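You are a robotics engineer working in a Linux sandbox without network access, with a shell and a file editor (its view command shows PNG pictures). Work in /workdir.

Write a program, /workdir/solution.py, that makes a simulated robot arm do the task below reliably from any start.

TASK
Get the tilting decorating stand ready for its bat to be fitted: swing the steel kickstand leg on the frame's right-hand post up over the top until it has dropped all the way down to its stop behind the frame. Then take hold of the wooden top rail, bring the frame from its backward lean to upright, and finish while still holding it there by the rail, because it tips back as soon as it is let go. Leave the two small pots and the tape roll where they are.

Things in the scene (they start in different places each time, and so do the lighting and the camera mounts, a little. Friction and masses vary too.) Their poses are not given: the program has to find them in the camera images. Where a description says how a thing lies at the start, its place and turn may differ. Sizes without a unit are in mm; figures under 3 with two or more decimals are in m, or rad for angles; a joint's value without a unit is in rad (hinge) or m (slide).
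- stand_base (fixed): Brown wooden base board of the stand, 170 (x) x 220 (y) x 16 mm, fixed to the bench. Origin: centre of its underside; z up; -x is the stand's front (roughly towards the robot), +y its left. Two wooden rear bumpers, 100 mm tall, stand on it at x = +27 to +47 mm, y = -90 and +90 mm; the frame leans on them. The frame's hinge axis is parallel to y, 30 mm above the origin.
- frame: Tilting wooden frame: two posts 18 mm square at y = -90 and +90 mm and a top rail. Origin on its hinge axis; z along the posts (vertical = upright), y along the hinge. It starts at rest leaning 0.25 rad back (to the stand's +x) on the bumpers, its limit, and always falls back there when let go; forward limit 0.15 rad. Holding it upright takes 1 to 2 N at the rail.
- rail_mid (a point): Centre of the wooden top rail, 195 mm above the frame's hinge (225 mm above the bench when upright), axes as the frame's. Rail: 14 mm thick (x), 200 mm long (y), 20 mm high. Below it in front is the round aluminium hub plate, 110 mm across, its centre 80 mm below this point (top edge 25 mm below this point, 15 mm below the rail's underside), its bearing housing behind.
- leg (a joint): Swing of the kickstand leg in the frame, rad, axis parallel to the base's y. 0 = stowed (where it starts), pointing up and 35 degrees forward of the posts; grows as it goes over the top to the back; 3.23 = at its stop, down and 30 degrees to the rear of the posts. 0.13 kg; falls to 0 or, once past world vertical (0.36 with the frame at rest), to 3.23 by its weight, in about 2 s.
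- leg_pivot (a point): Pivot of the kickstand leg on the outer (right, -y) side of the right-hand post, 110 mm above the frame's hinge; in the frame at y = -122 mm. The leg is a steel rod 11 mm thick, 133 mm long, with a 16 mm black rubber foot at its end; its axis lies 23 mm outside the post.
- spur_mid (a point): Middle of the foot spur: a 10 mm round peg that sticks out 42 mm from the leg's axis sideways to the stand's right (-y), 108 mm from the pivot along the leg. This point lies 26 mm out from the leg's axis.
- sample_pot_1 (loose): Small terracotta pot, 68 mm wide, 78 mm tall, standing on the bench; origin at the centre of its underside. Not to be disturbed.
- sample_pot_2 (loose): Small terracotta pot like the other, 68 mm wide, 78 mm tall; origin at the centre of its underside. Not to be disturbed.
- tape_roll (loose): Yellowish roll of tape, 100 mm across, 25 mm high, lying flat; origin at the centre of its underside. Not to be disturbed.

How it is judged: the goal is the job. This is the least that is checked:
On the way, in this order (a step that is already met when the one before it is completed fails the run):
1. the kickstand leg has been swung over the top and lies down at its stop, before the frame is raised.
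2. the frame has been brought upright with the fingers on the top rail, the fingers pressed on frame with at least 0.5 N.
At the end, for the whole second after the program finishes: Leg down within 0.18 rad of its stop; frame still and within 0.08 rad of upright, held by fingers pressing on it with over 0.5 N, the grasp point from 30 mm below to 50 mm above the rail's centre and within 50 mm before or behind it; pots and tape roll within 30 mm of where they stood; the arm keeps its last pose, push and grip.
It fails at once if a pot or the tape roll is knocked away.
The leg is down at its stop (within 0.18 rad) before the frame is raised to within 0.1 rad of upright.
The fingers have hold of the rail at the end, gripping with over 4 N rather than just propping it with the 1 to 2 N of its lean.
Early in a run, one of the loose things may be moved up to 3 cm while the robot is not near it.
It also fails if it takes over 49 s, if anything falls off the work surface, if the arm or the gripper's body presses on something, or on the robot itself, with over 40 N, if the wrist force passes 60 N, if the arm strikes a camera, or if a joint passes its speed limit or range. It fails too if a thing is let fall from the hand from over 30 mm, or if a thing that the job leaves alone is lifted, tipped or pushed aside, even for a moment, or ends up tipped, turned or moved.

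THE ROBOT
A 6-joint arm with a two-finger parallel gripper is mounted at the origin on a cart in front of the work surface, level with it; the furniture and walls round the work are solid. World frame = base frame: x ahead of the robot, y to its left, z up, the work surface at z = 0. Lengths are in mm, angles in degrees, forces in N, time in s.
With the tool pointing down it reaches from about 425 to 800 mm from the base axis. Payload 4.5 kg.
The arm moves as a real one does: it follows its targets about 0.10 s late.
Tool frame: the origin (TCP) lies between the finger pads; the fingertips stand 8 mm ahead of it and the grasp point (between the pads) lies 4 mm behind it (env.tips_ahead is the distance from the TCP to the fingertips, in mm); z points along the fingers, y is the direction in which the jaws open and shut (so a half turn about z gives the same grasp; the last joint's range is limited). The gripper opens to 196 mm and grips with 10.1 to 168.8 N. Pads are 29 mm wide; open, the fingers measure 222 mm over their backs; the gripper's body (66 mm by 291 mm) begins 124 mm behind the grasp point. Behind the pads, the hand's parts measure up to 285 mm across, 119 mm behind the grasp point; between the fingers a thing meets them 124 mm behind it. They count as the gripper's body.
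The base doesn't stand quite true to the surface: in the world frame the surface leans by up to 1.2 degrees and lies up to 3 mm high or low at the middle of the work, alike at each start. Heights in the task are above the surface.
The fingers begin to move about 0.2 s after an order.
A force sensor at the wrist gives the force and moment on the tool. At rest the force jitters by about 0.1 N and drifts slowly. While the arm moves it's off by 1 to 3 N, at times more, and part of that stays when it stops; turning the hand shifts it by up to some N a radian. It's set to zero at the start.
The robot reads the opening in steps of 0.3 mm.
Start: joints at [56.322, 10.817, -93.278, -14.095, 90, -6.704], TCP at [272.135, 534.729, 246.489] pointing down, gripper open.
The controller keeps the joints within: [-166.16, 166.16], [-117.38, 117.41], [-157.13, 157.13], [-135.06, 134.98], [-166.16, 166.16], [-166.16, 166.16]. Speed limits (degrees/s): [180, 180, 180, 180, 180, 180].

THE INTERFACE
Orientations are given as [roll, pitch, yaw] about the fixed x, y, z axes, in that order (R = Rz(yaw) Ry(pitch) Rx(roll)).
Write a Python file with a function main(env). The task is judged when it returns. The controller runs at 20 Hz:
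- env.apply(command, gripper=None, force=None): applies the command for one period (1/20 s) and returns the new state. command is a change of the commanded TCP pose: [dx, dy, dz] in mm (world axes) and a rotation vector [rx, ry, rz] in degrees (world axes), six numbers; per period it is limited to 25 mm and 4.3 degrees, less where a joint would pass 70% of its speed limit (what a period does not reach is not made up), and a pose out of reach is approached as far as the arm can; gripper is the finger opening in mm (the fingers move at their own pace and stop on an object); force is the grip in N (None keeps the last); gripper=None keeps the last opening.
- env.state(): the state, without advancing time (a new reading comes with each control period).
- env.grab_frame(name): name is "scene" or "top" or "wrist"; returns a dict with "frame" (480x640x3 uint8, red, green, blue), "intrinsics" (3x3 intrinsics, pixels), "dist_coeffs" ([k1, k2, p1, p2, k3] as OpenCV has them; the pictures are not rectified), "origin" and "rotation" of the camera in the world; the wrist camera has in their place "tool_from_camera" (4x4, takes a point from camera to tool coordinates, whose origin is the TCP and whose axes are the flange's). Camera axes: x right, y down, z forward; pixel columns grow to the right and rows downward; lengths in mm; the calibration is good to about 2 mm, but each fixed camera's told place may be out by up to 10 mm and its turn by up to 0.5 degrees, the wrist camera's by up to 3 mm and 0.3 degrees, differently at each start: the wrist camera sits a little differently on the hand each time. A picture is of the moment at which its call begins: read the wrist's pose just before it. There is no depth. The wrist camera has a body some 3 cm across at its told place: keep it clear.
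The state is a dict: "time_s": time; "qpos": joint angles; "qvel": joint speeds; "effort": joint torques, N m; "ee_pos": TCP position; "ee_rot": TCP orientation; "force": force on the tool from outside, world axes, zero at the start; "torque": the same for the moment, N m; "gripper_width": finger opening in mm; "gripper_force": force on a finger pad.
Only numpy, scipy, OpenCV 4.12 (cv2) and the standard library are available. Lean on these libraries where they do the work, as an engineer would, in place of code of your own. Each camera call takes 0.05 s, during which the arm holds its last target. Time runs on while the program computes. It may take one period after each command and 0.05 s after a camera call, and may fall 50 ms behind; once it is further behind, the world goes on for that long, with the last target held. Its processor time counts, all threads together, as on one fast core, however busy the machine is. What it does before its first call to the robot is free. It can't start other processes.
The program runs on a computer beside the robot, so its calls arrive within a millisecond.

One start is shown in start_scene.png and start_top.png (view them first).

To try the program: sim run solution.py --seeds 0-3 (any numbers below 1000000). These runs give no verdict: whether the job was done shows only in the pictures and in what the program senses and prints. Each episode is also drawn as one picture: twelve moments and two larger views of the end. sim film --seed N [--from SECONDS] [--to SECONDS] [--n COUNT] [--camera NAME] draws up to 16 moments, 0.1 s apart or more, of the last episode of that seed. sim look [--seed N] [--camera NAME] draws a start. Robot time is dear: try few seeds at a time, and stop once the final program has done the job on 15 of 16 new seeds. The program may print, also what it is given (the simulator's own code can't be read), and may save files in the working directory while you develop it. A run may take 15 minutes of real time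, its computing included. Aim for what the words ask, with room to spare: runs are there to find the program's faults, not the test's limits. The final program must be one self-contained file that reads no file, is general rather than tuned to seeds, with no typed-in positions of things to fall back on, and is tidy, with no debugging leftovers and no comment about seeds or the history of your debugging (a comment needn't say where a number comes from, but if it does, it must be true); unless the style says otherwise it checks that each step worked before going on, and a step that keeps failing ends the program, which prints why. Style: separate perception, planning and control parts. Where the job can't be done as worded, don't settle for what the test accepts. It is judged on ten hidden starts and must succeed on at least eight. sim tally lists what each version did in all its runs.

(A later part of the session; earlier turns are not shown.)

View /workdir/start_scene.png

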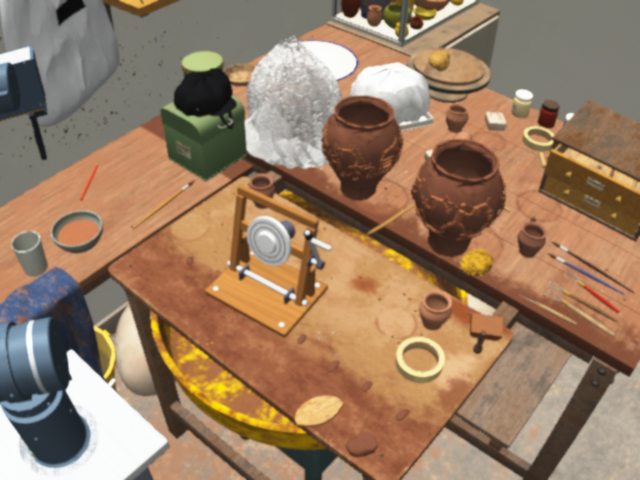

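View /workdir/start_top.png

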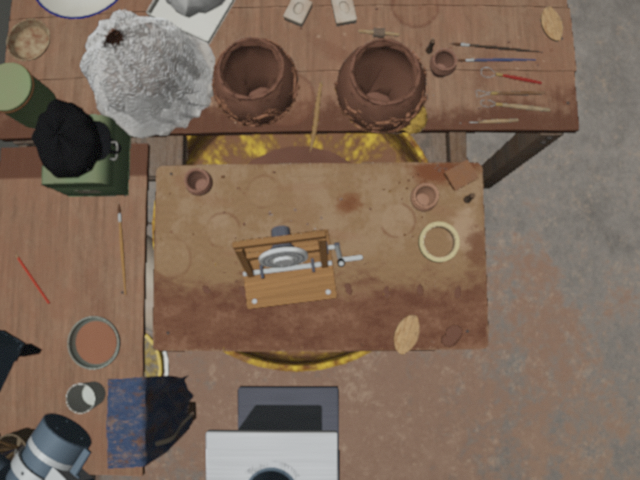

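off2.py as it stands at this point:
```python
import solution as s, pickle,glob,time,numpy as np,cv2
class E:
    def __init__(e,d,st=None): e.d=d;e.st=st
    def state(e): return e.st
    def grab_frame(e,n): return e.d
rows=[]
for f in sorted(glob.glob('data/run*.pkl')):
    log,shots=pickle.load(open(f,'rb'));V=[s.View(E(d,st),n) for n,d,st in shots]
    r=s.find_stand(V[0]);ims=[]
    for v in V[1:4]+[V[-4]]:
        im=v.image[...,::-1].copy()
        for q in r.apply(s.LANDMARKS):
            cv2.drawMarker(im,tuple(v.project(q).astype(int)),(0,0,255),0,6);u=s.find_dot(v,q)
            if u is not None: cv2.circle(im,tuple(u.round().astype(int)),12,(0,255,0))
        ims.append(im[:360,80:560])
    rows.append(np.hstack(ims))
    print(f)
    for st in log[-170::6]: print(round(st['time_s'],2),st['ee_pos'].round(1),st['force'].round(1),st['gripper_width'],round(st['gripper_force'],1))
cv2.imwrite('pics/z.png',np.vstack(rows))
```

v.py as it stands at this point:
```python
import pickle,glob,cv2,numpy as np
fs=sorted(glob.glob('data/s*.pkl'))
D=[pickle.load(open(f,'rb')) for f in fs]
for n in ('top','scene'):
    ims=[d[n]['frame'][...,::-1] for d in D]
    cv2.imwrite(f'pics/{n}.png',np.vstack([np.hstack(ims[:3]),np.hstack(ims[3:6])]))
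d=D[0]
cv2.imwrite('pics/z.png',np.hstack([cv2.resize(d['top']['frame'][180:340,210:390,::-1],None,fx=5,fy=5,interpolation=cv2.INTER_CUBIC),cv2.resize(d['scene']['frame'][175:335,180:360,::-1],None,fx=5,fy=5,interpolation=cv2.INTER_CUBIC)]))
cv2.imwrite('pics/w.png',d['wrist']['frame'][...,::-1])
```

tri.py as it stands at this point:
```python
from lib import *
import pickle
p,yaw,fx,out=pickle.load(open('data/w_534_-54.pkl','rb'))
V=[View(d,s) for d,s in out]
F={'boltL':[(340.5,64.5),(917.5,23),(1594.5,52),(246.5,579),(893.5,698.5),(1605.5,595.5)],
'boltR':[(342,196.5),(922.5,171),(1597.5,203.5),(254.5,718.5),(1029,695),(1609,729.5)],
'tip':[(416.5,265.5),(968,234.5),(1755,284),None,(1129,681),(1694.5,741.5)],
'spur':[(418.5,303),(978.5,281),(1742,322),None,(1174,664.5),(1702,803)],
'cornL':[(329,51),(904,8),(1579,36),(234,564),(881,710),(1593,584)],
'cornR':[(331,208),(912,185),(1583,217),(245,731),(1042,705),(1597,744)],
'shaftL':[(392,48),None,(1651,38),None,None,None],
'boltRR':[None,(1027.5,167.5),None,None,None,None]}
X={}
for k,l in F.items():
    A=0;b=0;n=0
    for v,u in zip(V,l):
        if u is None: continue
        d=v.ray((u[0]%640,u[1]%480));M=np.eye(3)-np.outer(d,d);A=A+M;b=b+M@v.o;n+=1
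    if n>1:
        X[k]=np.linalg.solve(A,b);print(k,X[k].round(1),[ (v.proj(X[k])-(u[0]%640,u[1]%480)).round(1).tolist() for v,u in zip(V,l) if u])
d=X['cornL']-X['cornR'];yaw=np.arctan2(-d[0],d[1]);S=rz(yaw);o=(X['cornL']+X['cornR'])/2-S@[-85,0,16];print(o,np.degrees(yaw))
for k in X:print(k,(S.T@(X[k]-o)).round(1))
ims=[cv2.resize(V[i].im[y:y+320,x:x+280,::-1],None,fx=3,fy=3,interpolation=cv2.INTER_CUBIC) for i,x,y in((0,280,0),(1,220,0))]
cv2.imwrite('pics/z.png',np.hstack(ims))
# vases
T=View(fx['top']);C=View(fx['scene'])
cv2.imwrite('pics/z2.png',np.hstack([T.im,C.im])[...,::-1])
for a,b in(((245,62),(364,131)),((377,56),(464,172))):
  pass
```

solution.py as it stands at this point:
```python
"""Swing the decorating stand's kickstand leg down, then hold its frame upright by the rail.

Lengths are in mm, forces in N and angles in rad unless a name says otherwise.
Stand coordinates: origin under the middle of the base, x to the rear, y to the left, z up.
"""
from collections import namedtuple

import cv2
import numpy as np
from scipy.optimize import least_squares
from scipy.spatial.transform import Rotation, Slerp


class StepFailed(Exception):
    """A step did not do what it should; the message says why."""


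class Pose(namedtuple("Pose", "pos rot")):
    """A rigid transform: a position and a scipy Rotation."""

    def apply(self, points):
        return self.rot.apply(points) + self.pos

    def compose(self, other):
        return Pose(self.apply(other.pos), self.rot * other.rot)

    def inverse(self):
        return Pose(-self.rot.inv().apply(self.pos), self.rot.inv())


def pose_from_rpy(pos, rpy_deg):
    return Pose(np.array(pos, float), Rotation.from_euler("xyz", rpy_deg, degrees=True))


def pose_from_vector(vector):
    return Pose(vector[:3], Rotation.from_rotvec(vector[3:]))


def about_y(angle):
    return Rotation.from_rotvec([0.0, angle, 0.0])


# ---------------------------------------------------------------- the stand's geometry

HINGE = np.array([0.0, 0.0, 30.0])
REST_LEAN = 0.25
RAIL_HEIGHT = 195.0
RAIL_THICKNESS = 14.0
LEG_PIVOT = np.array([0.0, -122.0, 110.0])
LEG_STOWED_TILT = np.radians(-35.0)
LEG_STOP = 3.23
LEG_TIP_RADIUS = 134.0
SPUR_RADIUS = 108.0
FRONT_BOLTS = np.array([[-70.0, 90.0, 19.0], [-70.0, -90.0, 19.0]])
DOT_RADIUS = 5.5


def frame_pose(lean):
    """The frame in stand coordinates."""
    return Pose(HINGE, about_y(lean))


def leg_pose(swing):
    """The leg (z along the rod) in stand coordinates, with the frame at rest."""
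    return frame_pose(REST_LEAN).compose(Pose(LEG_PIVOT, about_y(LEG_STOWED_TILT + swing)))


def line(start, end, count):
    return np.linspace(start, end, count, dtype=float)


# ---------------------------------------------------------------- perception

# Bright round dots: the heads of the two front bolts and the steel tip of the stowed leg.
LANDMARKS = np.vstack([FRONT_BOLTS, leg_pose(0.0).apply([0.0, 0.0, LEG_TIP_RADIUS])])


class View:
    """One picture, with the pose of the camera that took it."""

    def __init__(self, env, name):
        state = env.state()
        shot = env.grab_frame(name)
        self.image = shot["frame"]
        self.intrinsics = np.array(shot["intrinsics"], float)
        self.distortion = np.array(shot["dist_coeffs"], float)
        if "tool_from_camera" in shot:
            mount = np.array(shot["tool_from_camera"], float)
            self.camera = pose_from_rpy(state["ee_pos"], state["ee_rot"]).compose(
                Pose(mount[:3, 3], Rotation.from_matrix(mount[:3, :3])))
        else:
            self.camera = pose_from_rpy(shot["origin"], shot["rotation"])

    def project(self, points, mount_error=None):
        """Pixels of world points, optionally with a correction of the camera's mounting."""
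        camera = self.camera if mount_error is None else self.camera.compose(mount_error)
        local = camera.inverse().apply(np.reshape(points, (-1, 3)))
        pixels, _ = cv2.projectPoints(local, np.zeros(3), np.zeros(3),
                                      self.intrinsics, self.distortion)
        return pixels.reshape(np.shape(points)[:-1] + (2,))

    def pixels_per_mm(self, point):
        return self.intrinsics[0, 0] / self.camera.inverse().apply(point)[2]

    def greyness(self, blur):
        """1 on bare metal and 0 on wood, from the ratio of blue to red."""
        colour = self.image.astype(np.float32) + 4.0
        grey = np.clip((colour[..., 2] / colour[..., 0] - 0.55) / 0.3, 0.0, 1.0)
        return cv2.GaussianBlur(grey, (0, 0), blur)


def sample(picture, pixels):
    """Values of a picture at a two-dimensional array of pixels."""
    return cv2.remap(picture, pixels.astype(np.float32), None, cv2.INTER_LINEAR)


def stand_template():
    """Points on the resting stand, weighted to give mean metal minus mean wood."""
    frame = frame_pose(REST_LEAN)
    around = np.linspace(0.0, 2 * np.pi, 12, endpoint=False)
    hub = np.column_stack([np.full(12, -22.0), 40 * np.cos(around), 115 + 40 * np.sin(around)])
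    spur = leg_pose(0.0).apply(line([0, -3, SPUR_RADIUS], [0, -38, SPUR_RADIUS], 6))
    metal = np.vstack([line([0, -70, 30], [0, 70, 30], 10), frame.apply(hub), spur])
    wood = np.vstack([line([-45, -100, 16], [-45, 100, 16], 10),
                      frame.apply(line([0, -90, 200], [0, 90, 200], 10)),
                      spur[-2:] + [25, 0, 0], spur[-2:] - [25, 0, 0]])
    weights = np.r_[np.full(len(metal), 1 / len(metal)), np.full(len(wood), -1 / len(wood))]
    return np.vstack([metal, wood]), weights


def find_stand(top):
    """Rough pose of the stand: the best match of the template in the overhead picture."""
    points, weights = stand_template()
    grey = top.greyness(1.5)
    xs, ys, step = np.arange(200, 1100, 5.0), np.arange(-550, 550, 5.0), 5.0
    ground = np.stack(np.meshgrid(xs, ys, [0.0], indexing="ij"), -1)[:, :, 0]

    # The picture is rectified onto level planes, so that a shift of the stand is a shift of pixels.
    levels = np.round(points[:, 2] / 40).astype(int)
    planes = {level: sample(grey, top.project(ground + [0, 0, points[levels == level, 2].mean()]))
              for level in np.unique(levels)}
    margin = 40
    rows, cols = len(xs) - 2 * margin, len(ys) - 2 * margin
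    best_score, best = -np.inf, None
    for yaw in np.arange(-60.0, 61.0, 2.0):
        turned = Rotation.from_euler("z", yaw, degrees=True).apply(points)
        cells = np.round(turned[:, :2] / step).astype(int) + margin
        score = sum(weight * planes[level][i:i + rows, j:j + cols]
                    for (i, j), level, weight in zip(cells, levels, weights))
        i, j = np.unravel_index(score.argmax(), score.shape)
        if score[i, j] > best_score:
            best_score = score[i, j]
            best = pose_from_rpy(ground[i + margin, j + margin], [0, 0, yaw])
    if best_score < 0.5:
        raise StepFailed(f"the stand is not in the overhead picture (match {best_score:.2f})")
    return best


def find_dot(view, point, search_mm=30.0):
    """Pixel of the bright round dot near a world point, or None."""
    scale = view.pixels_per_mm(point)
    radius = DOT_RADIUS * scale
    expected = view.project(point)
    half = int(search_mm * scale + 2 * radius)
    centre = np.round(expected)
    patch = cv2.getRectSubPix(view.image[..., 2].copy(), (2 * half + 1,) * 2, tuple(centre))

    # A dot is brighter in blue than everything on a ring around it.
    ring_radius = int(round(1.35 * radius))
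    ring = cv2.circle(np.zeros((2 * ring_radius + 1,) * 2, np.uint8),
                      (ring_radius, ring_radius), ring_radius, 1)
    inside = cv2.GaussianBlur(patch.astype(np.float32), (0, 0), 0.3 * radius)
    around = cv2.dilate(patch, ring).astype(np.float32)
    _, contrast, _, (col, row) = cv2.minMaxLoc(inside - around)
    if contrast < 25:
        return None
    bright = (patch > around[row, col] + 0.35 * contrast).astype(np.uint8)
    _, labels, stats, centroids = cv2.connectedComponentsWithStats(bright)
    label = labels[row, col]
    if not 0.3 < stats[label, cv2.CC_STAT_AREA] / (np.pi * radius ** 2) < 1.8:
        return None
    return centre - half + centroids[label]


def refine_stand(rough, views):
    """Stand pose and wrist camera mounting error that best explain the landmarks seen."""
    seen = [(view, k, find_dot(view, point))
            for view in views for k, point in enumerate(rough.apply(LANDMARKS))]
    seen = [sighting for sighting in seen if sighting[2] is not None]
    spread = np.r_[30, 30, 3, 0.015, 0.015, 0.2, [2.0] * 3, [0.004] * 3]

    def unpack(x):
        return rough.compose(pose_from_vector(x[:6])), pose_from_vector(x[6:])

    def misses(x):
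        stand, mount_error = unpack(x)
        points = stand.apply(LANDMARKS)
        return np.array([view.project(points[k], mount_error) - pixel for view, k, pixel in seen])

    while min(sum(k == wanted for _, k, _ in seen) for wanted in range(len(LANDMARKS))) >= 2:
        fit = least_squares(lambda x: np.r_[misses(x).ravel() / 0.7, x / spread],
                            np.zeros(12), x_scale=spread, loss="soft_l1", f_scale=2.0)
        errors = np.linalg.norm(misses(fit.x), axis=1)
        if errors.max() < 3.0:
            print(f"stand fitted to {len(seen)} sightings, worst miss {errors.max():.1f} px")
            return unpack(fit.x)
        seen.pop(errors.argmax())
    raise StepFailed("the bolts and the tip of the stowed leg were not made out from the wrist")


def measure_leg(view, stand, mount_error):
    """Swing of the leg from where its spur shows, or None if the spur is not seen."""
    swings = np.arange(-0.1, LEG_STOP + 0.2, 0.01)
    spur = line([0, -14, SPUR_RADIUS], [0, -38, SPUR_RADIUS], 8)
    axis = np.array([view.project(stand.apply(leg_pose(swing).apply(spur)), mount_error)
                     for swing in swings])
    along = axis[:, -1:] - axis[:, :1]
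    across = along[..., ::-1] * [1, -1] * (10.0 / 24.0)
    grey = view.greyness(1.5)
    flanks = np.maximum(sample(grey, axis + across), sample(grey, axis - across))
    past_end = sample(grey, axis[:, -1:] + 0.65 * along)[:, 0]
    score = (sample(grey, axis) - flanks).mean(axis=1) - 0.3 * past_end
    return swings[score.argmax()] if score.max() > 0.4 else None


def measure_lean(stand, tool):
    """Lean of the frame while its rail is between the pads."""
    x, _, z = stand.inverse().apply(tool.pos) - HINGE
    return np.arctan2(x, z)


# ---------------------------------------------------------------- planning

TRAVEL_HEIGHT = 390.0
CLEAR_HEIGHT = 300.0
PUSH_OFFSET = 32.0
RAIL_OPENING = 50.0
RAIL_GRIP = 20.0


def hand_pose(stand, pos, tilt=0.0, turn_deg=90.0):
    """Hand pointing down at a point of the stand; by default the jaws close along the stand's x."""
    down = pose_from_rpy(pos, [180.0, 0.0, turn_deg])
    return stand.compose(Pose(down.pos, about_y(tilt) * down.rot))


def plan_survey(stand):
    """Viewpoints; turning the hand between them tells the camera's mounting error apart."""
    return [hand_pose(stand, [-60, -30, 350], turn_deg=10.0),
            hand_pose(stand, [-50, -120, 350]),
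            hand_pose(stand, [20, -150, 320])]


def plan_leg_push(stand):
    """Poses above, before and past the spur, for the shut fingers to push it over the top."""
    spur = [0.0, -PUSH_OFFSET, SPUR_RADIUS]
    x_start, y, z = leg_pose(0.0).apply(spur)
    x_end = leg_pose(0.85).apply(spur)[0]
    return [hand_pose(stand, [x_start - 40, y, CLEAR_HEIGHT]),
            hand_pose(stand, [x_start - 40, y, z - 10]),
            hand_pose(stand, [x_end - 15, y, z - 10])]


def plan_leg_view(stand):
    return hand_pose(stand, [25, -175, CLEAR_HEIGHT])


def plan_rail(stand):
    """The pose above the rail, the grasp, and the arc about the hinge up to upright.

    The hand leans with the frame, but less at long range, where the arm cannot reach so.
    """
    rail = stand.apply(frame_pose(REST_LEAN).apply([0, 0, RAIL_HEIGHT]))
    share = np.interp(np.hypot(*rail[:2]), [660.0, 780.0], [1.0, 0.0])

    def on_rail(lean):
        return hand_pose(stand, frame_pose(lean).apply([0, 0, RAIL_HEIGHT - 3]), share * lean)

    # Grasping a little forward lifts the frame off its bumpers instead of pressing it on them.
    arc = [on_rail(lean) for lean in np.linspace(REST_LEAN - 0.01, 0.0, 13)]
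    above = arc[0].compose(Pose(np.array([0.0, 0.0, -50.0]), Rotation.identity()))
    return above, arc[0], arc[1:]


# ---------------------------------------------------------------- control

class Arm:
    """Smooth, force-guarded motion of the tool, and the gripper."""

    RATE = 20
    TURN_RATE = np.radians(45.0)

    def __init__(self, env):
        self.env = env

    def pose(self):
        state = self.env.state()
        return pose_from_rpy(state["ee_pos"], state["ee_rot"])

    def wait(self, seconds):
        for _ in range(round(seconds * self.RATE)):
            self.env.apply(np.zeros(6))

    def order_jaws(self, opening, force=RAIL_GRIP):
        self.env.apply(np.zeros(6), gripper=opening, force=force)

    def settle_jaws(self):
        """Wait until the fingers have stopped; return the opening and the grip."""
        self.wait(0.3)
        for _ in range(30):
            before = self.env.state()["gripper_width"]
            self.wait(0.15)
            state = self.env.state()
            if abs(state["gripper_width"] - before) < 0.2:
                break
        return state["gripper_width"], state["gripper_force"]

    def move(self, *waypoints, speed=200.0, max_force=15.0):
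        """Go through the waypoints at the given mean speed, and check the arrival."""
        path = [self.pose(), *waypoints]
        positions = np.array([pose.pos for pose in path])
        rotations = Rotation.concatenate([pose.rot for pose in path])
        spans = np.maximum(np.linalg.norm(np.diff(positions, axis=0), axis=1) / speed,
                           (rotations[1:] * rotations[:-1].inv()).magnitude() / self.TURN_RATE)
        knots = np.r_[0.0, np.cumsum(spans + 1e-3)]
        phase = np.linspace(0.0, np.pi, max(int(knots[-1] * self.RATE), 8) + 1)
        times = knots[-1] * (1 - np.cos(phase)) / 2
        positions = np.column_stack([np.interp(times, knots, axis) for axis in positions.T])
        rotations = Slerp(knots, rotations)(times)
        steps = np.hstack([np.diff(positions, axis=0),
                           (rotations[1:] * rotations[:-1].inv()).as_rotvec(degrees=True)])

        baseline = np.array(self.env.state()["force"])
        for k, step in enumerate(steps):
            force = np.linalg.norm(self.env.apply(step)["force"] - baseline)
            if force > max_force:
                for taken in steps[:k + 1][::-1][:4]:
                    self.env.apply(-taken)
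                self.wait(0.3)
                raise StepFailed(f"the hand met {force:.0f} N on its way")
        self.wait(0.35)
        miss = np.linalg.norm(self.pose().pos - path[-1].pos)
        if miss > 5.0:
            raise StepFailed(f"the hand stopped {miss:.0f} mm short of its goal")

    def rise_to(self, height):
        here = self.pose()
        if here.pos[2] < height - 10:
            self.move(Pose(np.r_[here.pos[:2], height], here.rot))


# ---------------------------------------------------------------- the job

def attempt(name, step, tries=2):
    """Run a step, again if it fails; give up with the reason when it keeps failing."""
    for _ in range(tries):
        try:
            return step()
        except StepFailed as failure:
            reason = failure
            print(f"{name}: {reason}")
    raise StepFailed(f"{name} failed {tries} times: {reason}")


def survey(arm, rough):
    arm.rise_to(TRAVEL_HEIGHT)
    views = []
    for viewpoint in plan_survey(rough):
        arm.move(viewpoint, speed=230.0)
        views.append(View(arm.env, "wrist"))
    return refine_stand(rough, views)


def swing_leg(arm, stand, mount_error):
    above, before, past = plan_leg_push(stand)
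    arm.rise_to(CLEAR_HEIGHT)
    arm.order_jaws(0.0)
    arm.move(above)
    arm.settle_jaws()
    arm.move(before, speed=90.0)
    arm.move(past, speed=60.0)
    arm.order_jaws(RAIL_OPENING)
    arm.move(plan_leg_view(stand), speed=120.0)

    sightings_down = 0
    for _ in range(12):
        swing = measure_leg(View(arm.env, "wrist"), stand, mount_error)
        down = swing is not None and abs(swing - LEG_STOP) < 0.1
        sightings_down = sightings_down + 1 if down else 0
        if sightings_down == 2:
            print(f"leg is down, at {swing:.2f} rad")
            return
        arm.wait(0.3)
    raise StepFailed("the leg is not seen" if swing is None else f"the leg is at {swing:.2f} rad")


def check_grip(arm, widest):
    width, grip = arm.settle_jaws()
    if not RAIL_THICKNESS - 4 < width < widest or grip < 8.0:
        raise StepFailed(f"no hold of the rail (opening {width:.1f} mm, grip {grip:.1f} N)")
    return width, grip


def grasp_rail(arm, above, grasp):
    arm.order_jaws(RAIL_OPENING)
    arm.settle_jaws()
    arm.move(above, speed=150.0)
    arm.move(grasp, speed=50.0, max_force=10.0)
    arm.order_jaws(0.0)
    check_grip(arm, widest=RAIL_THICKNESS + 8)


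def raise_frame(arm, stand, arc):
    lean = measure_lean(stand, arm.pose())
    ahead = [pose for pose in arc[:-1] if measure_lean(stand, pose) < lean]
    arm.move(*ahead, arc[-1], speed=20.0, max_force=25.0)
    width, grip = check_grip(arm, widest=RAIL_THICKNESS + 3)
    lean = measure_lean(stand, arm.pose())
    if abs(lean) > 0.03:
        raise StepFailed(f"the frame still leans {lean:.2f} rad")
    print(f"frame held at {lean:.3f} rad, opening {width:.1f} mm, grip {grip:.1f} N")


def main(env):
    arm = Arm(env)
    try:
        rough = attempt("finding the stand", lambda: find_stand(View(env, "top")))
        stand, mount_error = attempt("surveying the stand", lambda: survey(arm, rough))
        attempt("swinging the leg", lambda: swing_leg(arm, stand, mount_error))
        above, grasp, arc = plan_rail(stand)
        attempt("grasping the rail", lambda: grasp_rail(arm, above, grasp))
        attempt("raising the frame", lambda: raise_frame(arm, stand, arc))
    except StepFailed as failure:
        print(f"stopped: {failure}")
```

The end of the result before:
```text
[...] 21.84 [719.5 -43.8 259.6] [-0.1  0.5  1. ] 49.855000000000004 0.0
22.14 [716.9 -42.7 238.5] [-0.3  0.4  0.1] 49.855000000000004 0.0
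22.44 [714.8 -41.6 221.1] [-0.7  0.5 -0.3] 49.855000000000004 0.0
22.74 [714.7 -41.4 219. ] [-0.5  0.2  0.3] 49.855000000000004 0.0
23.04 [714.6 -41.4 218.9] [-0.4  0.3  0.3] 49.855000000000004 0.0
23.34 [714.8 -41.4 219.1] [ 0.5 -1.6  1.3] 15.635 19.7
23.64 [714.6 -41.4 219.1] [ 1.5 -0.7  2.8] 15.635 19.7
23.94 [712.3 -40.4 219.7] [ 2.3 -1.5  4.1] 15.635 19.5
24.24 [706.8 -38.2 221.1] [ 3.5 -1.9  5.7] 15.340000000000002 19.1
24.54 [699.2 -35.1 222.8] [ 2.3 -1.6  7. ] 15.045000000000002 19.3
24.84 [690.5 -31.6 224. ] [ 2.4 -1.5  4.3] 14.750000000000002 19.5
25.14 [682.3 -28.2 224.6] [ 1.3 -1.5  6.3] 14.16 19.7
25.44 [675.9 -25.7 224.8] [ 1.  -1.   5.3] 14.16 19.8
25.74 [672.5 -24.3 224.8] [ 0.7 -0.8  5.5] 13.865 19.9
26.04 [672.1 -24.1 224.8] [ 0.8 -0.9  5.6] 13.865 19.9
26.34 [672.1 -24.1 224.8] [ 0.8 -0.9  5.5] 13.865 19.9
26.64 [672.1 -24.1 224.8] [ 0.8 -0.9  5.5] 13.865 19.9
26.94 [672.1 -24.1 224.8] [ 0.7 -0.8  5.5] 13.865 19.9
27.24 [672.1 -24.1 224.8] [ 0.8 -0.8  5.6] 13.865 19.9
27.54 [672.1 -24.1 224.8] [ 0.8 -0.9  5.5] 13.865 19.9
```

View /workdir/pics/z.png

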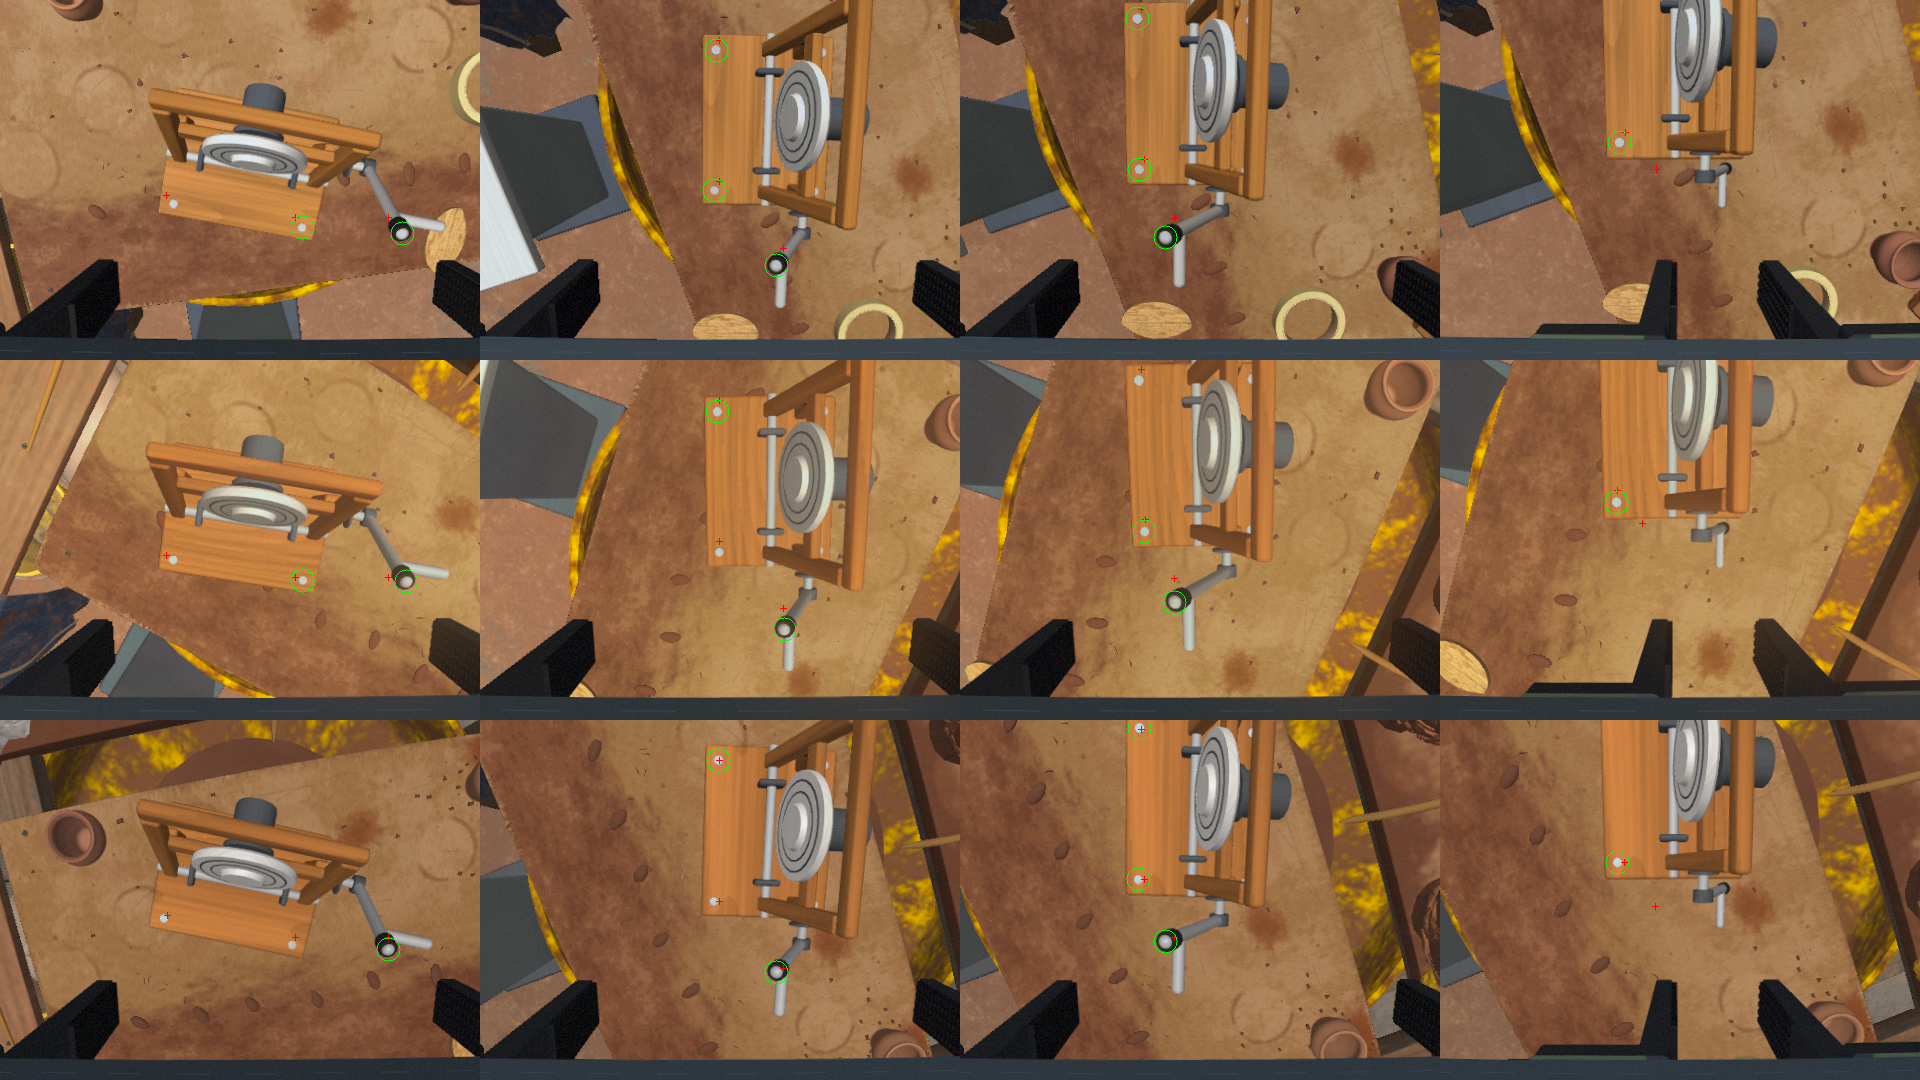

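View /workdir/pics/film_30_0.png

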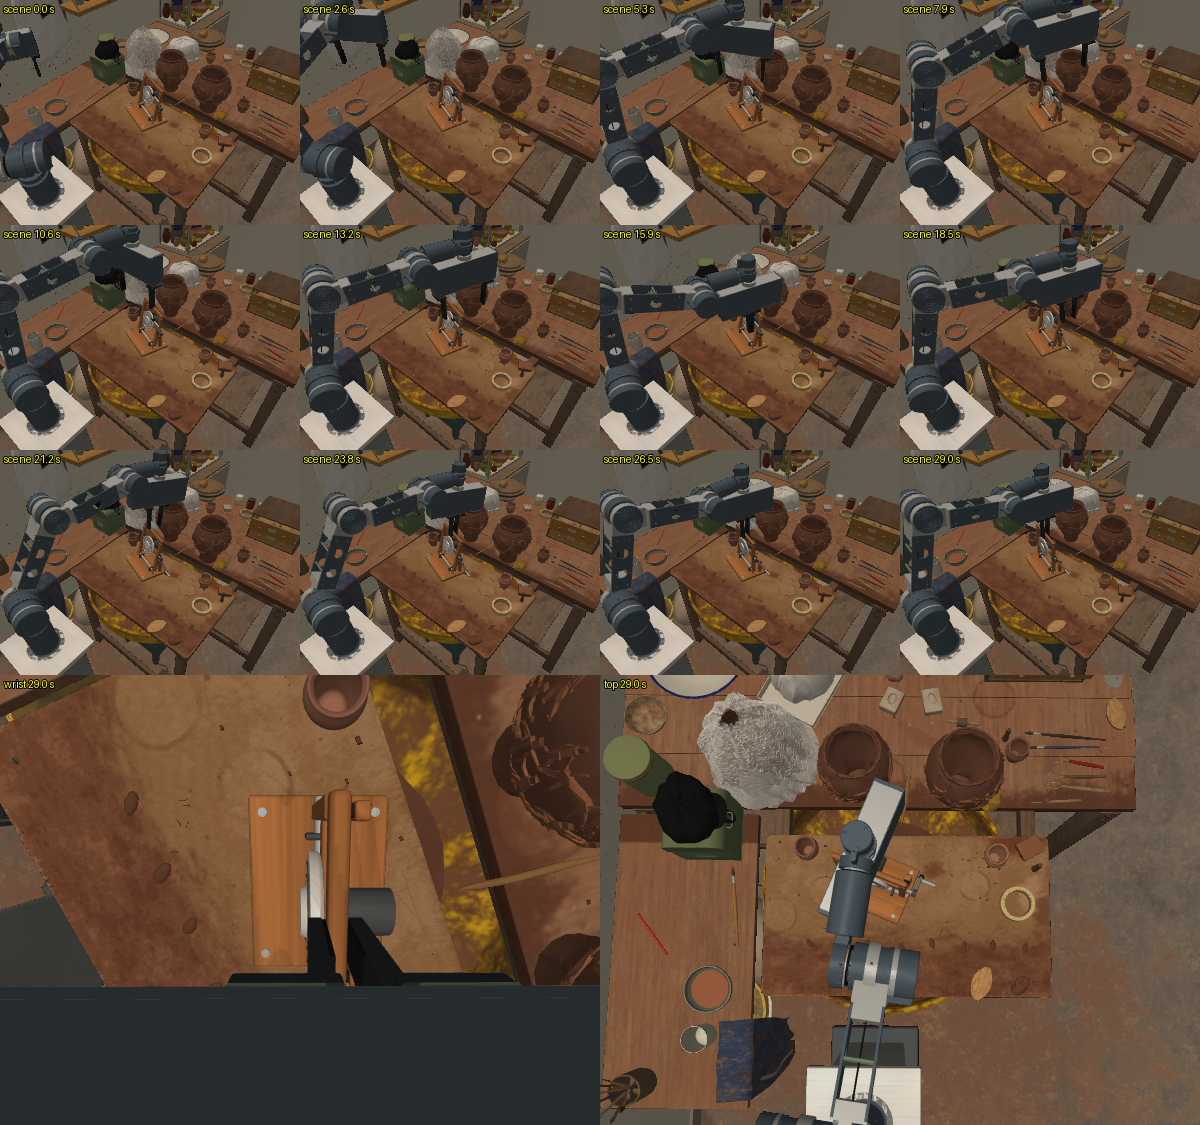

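```bash
cd /workdir; python3 - <<'E'
s=open('solution.py').read()
def R(a,b):
    global s
    assert s.count(a)==1,a
    s=s.replace(a,b)
R("DOT_RADIUS = 5.5\n","")
R("LEG_TIP_RADIUS])])\n","LEG_TIP_RADIUS])])\nDOT_RADIUS = 5.5\n# Radius of a darker ring around each: wood for the bolts, the rubber foot for the tip.\nRING_RADII = [11.0, 11.0, 8.0]\n")
R("def find_dot(view, point, search_mm=30.0):","def find_dot(view, point, ring_mm, search_mm=35.0):")
R("int(round(1.35 * radius))","int(round(ring_mm * scale))")
R("int(search_mm * scale + 2 * radius)","int((search_mm + ring_mm) * scale)")
R("find_dot(view, point))\n","find_dot(view, point, RING_RADII[k]))\n")
R("    if not 0.3 < stats[label, cv2.CC_STAT_AREA] / (np.pi * radius ** 2) < 1.8:","    if not 0.3 < stats[label, cv2.CC_STAT_AREA] / (np.pi * radius ** 2) < 2.0:")
R("RAIL_HEIGHT - 3","RAIL_HEIGHT - 2")
R("hand_pose(stand, [20, -150, 320])","hand_pose(stand, [20, -135, 340])")
R("""    xs, ys, step = np.arange(200, 1100, 5.0), np.arange(-550, 550, 5.0), 5.0
""","""    step = 5.0
    xs, ys = np.arange(200, 1100, step), np.arange(-550, 550, step)
""")
open('solution.py','w').write(s)
E
cat > off3.py <<'E'
import pickle,glob,numpy as np,cv2,types,sys
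src=open('solution.py').read()
src=src.replace("    if contrast < 25:","    LOG.append(round(contrast))\n    if contrast < 25:").replace("    label = labels[row, col]\n","    label = labels[row, col];AR.append(stats[label,4]/np.pi/radius**2)\n")
src=src.replace("    return swings[score.argmax()]","    LOG.append(('leg %.2f score %.2f other %.2f'%(swings[score.argmax()],score.max(),score[abs(swings-swings[score.argmax()])>.25].max())))\n    return swings[score.argmax()]")
src=src.replace("    if best_score < 0.5","    LOG.append('top %.2f'%best_score)\n    if best_score < 0.5")
s=types.ModuleType('s');s.LOG=[];s.AR=[];exec(src,s.__dict__)
class E:
    def __init__(e,d,st=None): e.d=d;e.st=st
    def state(e): return e.st
    def grab_frame(e,n): return e.d
ims=[]
for f in sorted(glob.glob('data/run*.pkl')):
    log,shots=pickle.load(open(f,'rb'));V=[s.View(E(d,st),n) for n,d,st in shots]
    s.LOG.clear();s.AR.clear();r=s.find_stand(V[0]);st,m=s.refine_stand(r,V[1:4]);s.measure_leg(V[3],st,m);s.measure_leg(V[-4],st,m)
    print(f,s.LOG,np.round([min(s.AR),max(s.AR)],2),'\n   rough err',(st.pos-r.pos).round(0),'z',st.pos[2].round(1),st.rot.as_euler('xyz',degrees=True).round(1),m.pos.round(1),'minq',np.min([l['qpos'] for l in log],0).round())
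    ims.append(cv2.resize(V[-3].image[120:380,150:410,::-1],None,fx=1.5,fy=1.5))
while len(ims)%5: ims.append(ims[0]*0)
cv2.imwrite('pics/z.png',np.vstack([np.hstack(ims[i:i+5]) for i in range(0,len(ims),5)]))
E
python3 off3.py;cat solution.py dbg_tail.py > dbg.py; sim run dbg.py --seeds 6-11 | grep -v drawn; python3 off3.py
```

View /workdir/pics/z.png

```bash
cd /workdir; sim film --seed 6 --from 8.5 --to 14.5 --n 16
```

```text
stand fitted to 9 sightings, worst miss 0.5 px
data/run_530_-63.pkl ['top 0.94', 144, 134, 134, 137, 128, 119, 133, 126, 126, 'leg 0.01 score 0.97 other 0.01', 'leg 3.24 score 0.92 other 0.07'] [0.68 1.24] 
   rough err [-10.  -7.   3.] z 2.6 [  0.3   0.3 -18.7] [-0.9 -2.3  0.7] minq [ -33.  -17. -115.  -19.   90. -104.]
stand fitted to 8 sightings, worst miss 0.3 px
data/run_555_56.pkl ['top 0.90', 130, 129, 76, 129, 130, 69, 125, 126, 105, 'leg -0.00 score 0.97 other 0.01', 'leg 3.24 score 0.95 other 0.09'] [0.38 1.24] 
   rough err [  4. -10.   3.] z 3.2 [ 0.9  0.  20.7] [ 0.5 -1.6  1. ] minq [ -18.  -11. -103.  -18.   87. -129.]
stand fitted to 8 sightings, worst miss 0.5 px
data/run_672_-24.pkl ['top 0.89', 146, 123, 106, 153, 135, 89, 154, 142, 118, 'leg -0.00 score 0.99 other 0.00', 'leg 3.24 score 0.91 other 0.08'] [0.23 1.2 ] 
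   rough err [-4.  2.  2.] z 2.5 [  0.3   0.4 -21.9] [-0.9 -1.9  0.7] minq [-24.  -5. -98. -17.  90. -92.]
seed 6: ran (23.19 s, 0.09 s of it while the program computed)
  peaks (forces smoothed over 0.04 s; joint_speed as a share of its limit): {'wrist_N': 5.91, 'joint_speed': 0.44}
  printed:
    stand fitted to 9 sightings, worst miss 0.5 px
    leg is down, at 3.24 rad
    frame held at -0.000 rad, opening 13.9 mm, grip 20.0 N
    /workdir/data/run_549_-54.pkl [-0.2  2.1  6. ]
seed 7: ran (22.5 s, 0.1 s of it while the program computed)
  peaks (forces smoothed over 0.04 s; joint_speed as a share of its limit): {'wrist_N': 6.5, 'joint_speed': 0.46}
  printed:
    stand fitted to 9 sightings, worst miss 0.6 px
    leg is down, at 3.24 rad
    frame held at -0.000 rad, opening 13.9 mm, grip 20.0 N
    /workdir/data/run_474_83.pkl [1.3 2.1 6. ]
seed 8: ran (22.59 s, 0.09 s of it while the program computed)
  peaks (forces smoothed over 0.04 s; joint_speed as a share of its limit): {'wrist_N': 6.13, 'joint_speed': 0.44}
  printed:
    stand fitted to 9 sightings, worst miss 0.5 px
    leg is down, at 3.24 rad
    frame held at -0.000 rad, opening 13.9 mm, grip 20.0 N
    /workdir/data/run_509_102.pkl [3.6 1.4 5.8]
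seed 9: ran (23.38 s, 0.08 s of it while the program computed)
  peaks (forces smoothed over 0.04 s; joint_speed as a share of its limit): {'wrist_N': 7.06, 'joint_speed': 0.43}
  printed:
    stand fitted to 9 sightings, worst miss 0.6 px
    leg is down, at 3.24 rad
    frame held at -0.000 rad, opening 13.9 mm, grip 20.0 N
    /workdir/data/run_573_-65.pkl [-0.6  5.5  5.4]
seed 10: ran (23.47 s, 0.07 s of it while the program computed)
  peaks (forces smoothed over 0.04 s; joint_speed as a share of its limit): {'wrist_N': 5.71, 'joint_speed': 0.44}
  printed:
    stand fitted to 9 sightings, worst miss 0.3 px
    leg is down, at 3.24 rad
    frame held at 0.000 rad, opening 13.9 mm, grip 19.9 N
    /workdir/data/run_604_-121.pkl [1.9 0.6 5.3]
seed 11: ran (22.96 s, 0.06 s of it while the program computed)
  peaks (forces smoothed over 0.04 s; joint_speed as a share of its limit): {'wrist_N': 6.08, 'joint_speed': 0.45}
  printed:
    stand fitted to 9 sightings, worst miss 0.6 px
    leg is down, at 3.24 rad
    frame held at 0.000 rad, opening 13.9 mm, grip 19.9 N
    /workdir/data/run_534_-26.pkl [ 1.1 -0.8  6.2]
6 run
stand fitted to 9 sightings, worst miss 0.6 px
data/run_474_83.pkl ['top 0.93', 141, 138, 126, 132, 130, 113, 137, 134, 137, 'leg -0.00 score 0.97 other 0.01', 'leg 3.24 score 0.93 other 0.10'] [0.76 1.3 ] 
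   rough err [-1.  5.  4.] z 4.3 [  0.4   0.3 -12.4] [ 0.2 -0.7  1.5] minq [ -20.  -23. -125.  -18.   90.  -98.]
stand fitted to 9 sightings, worst miss 0.5 px
data/run_509_102.pkl ['top 0.92', 159, 164, 137, 156, 162, 108, 159, 163, 153, 'leg -0.00 score 0.96 other 0.02', 'leg 3.24 score 0.89 other 0.09'] [0.7  1.31] 
   rough err [-1.  5.  4.] z 4.3 [ 0.8  0.  13.2] [ 0.  -1.5  1.3] minq [ -15.  -14. -112.  -19.   89. -119.]
stand fitted to 9 sightings, worst miss 0.5 px
data/run_530_-63.pkl ['top 0.94', 144, 134, 134, 137, 128, 119, 133, 126, 126, 'leg 0.01 score 0.97 other 0.01', 'leg 3.24 score 0.92 other 0.07'] [0.68 1.24] 
   rough err [-10.  -7.   3.] z 2.6 [  0.3   0.3 -18.7] [-0.9 -2.3  0.7] minq [ -33.  -17. -115.  -19.   90. -104.]
stand fitted to 9 sightings, worst miss 0.6 px
data/run_534_-26.pkl ['top 0.96', 158, 154, 151, 159, 152, 134, 158, 150, 155, 'leg -0.01 score 0.98 other 0.00', 'leg 3.24 score 0.93 other 0.07'] [0.7  1.29] 
   rough err [13.  4.  2.] z 2.3 [  0.2   0.3 -21.5] [-1.1 -2.1  0.5] minq [ -30.  -18. -118.  -19.   90.  -98.]
stand fitted to 9 sightings, worst miss 0.5 px
data/run_549_-54.pkl ['top 0.92', 151, 146, 152, 151, 148, 124, 151, 146, 159, 'leg -0.00 score 0.96 other -0.01', 'leg 3.24 score 0.82 other 0.06'] [0.76 1.31] 
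   rough err [-1.  2.  4.] z 3.9 [ 0.5  0.3 -5.6] [-1.1 -0.8  1.4] minq [ -31.  -16. -108.  -18.   89. -115.]
stand fitted to 8 sightings, worst miss 0.3 px
data/run_555_56.pkl ['top 0.90', 130, 129, 76, 129, 130, 69, 125, 126, 105, 'leg -0.00 score 0.97 other 0.01', 'leg 3.24 score 0.95 other 0.09'] [0.38 1.24] 
   rough err [  4. -10.   3.] z 3.2 [ 0.9  0.  20.7] [ 0.5 -1.6  1. ] minq [ -18.  -11. -103.  -18.   87. -129.]
stand fitted to 9 sightings, worst miss 0.6 px
data/run_573_-65.pkl ['top 0.88', 152, 150, 118, 155, 153, 90, 155, 153, 126, 'leg -0.01 score 0.81 other 0.01', 'leg 3.24 score 0.86 other 0.02'] [0.68 1.32] 
   rough err [-12.  -3.   3.] z 3.3 [ 0.8  0.1 12.8] [-1.4 -0.6  1.2] minq [ -29.  -13. -100.  -18.   86. -132.]
stand fitted to 9 sightings, worst miss 0.3 px
data/run_604_-121.pkl ['top 0.90', 130, 146, 105, 137, 149, 78, 134, 148, 101, 'leg 0.01 score 0.96 other 0.01', 'leg 3.24 score 0.94 other 0.05'] [0.72 1.24] 
   rough err [-1. -5.  1.] z 1.0 [  0.4   0.3 -15.9] [ 1.  -1.7  0.1] minq [ -34.  -13. -100.  -18.   89. -108.]
stand fitted to 8 sightings, worst miss 0.5 px
data/run_672_-24.pkl ['top 0.89', 146, 123, 106, 153, 135, 89, 154, 142, 118, 'leg -0.00 score 0.99 other 0.00', 'leg 3.24 score 0.91 other 0.08'] [0.23 1.2 ] 
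   rough err [-4.  2.  2.] z 2.5 [  0.3   0.4 -21.9] [-0.9 -1.9  0.7] minq [-24.  -5. -98. -17.  90. -92.]
```

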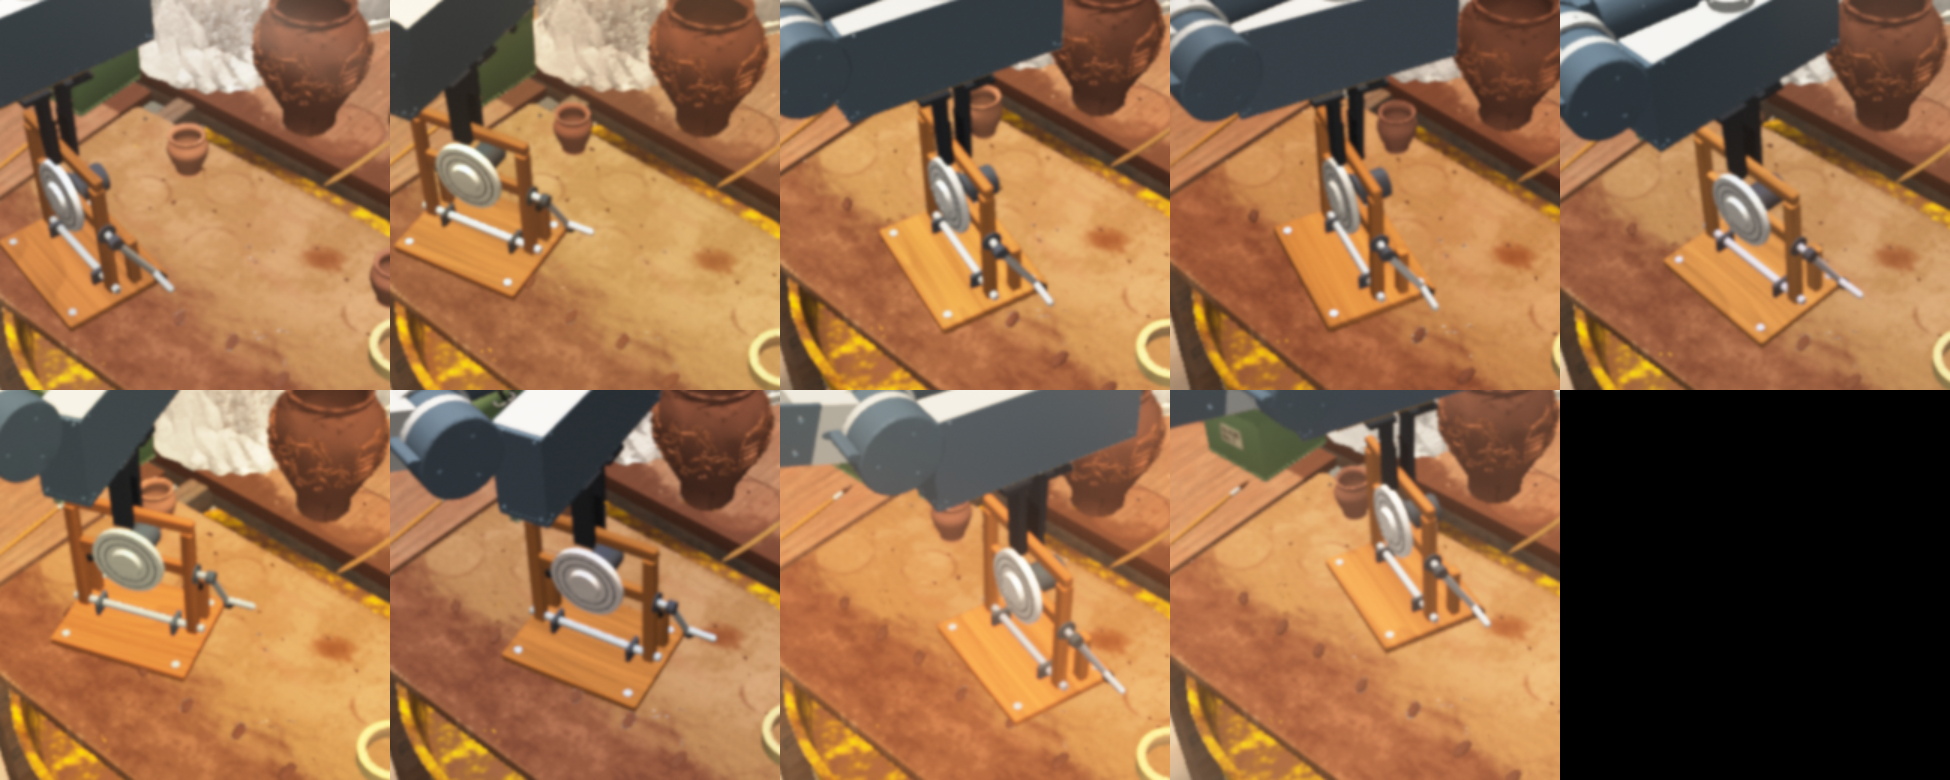

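```text
picture: /workdir/pics/part_0_6.png
```

View /workdir/pics/part_0_6.png

```bash
cd /workdir; cat > off4.py <<'E'
exec(open('off3.py').read().split('ims=[]')[0])
rows=[]
for f in ['data/run_672_-24.pkl','data/run_555_56.pkl','data/run_604_-121.pkl']:
    log,shots=pickle.load(open(f,'rb'));V=[s.View(E(d,st),n) for n,d,st in shots]
    s.LOG.clear();s.AR.clear();r=s.find_stand(V[0]);st,m=s.refine_stand(r,V[1:4]);print(np.round(s.AR,2))
    rows.append(np.hstack([cv2.resize(cv2.getRectSubPix(v.image[...,2].copy(),(41,41),tuple(v.project(st.apply(s.LANDMARKS[2]),m).round())),None,fx=7,fy=7,interpolation=0) for v in V[1:4]]))
cv2.imwrite('pics/z2.png',np.vstack(rows))
E
python3 off4.py
```

View /workdir/pics/z2.png

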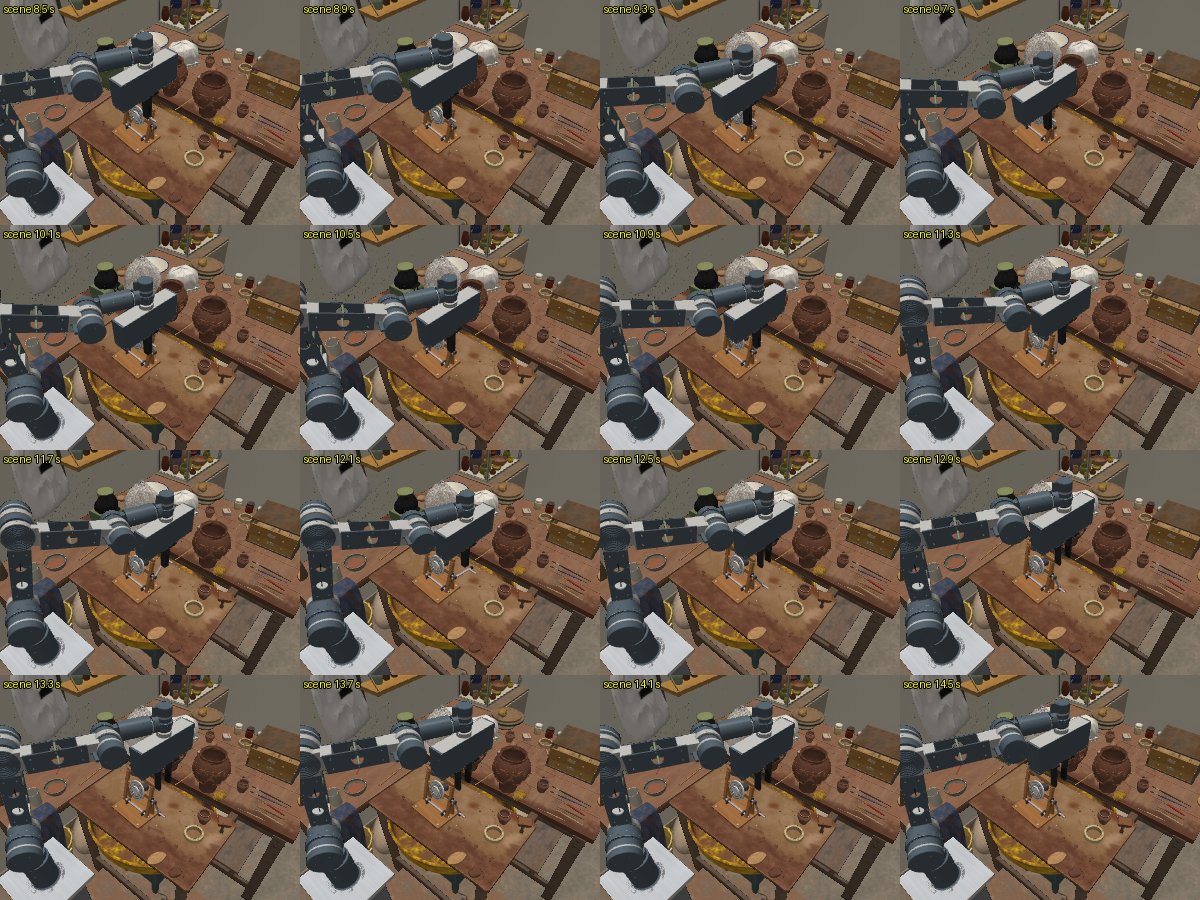

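```text
stand fitted to 8 sightings, worst miss 0.5 px
[1.18 1.19 0.71 1.2  1.2  0.76 1.16 1.19 0.23]
stand fitted to 8 sightings, worst miss 0.3 px
[1.24 1.23 0.58 1.2  1.24 0.71 1.2  1.17 0.38]
stand fitted to 9 sightings, worst miss 0.3 px
[1.22 1.21 0.72 1.24 1.18 0.75 1.18 1.18 0.77]
```

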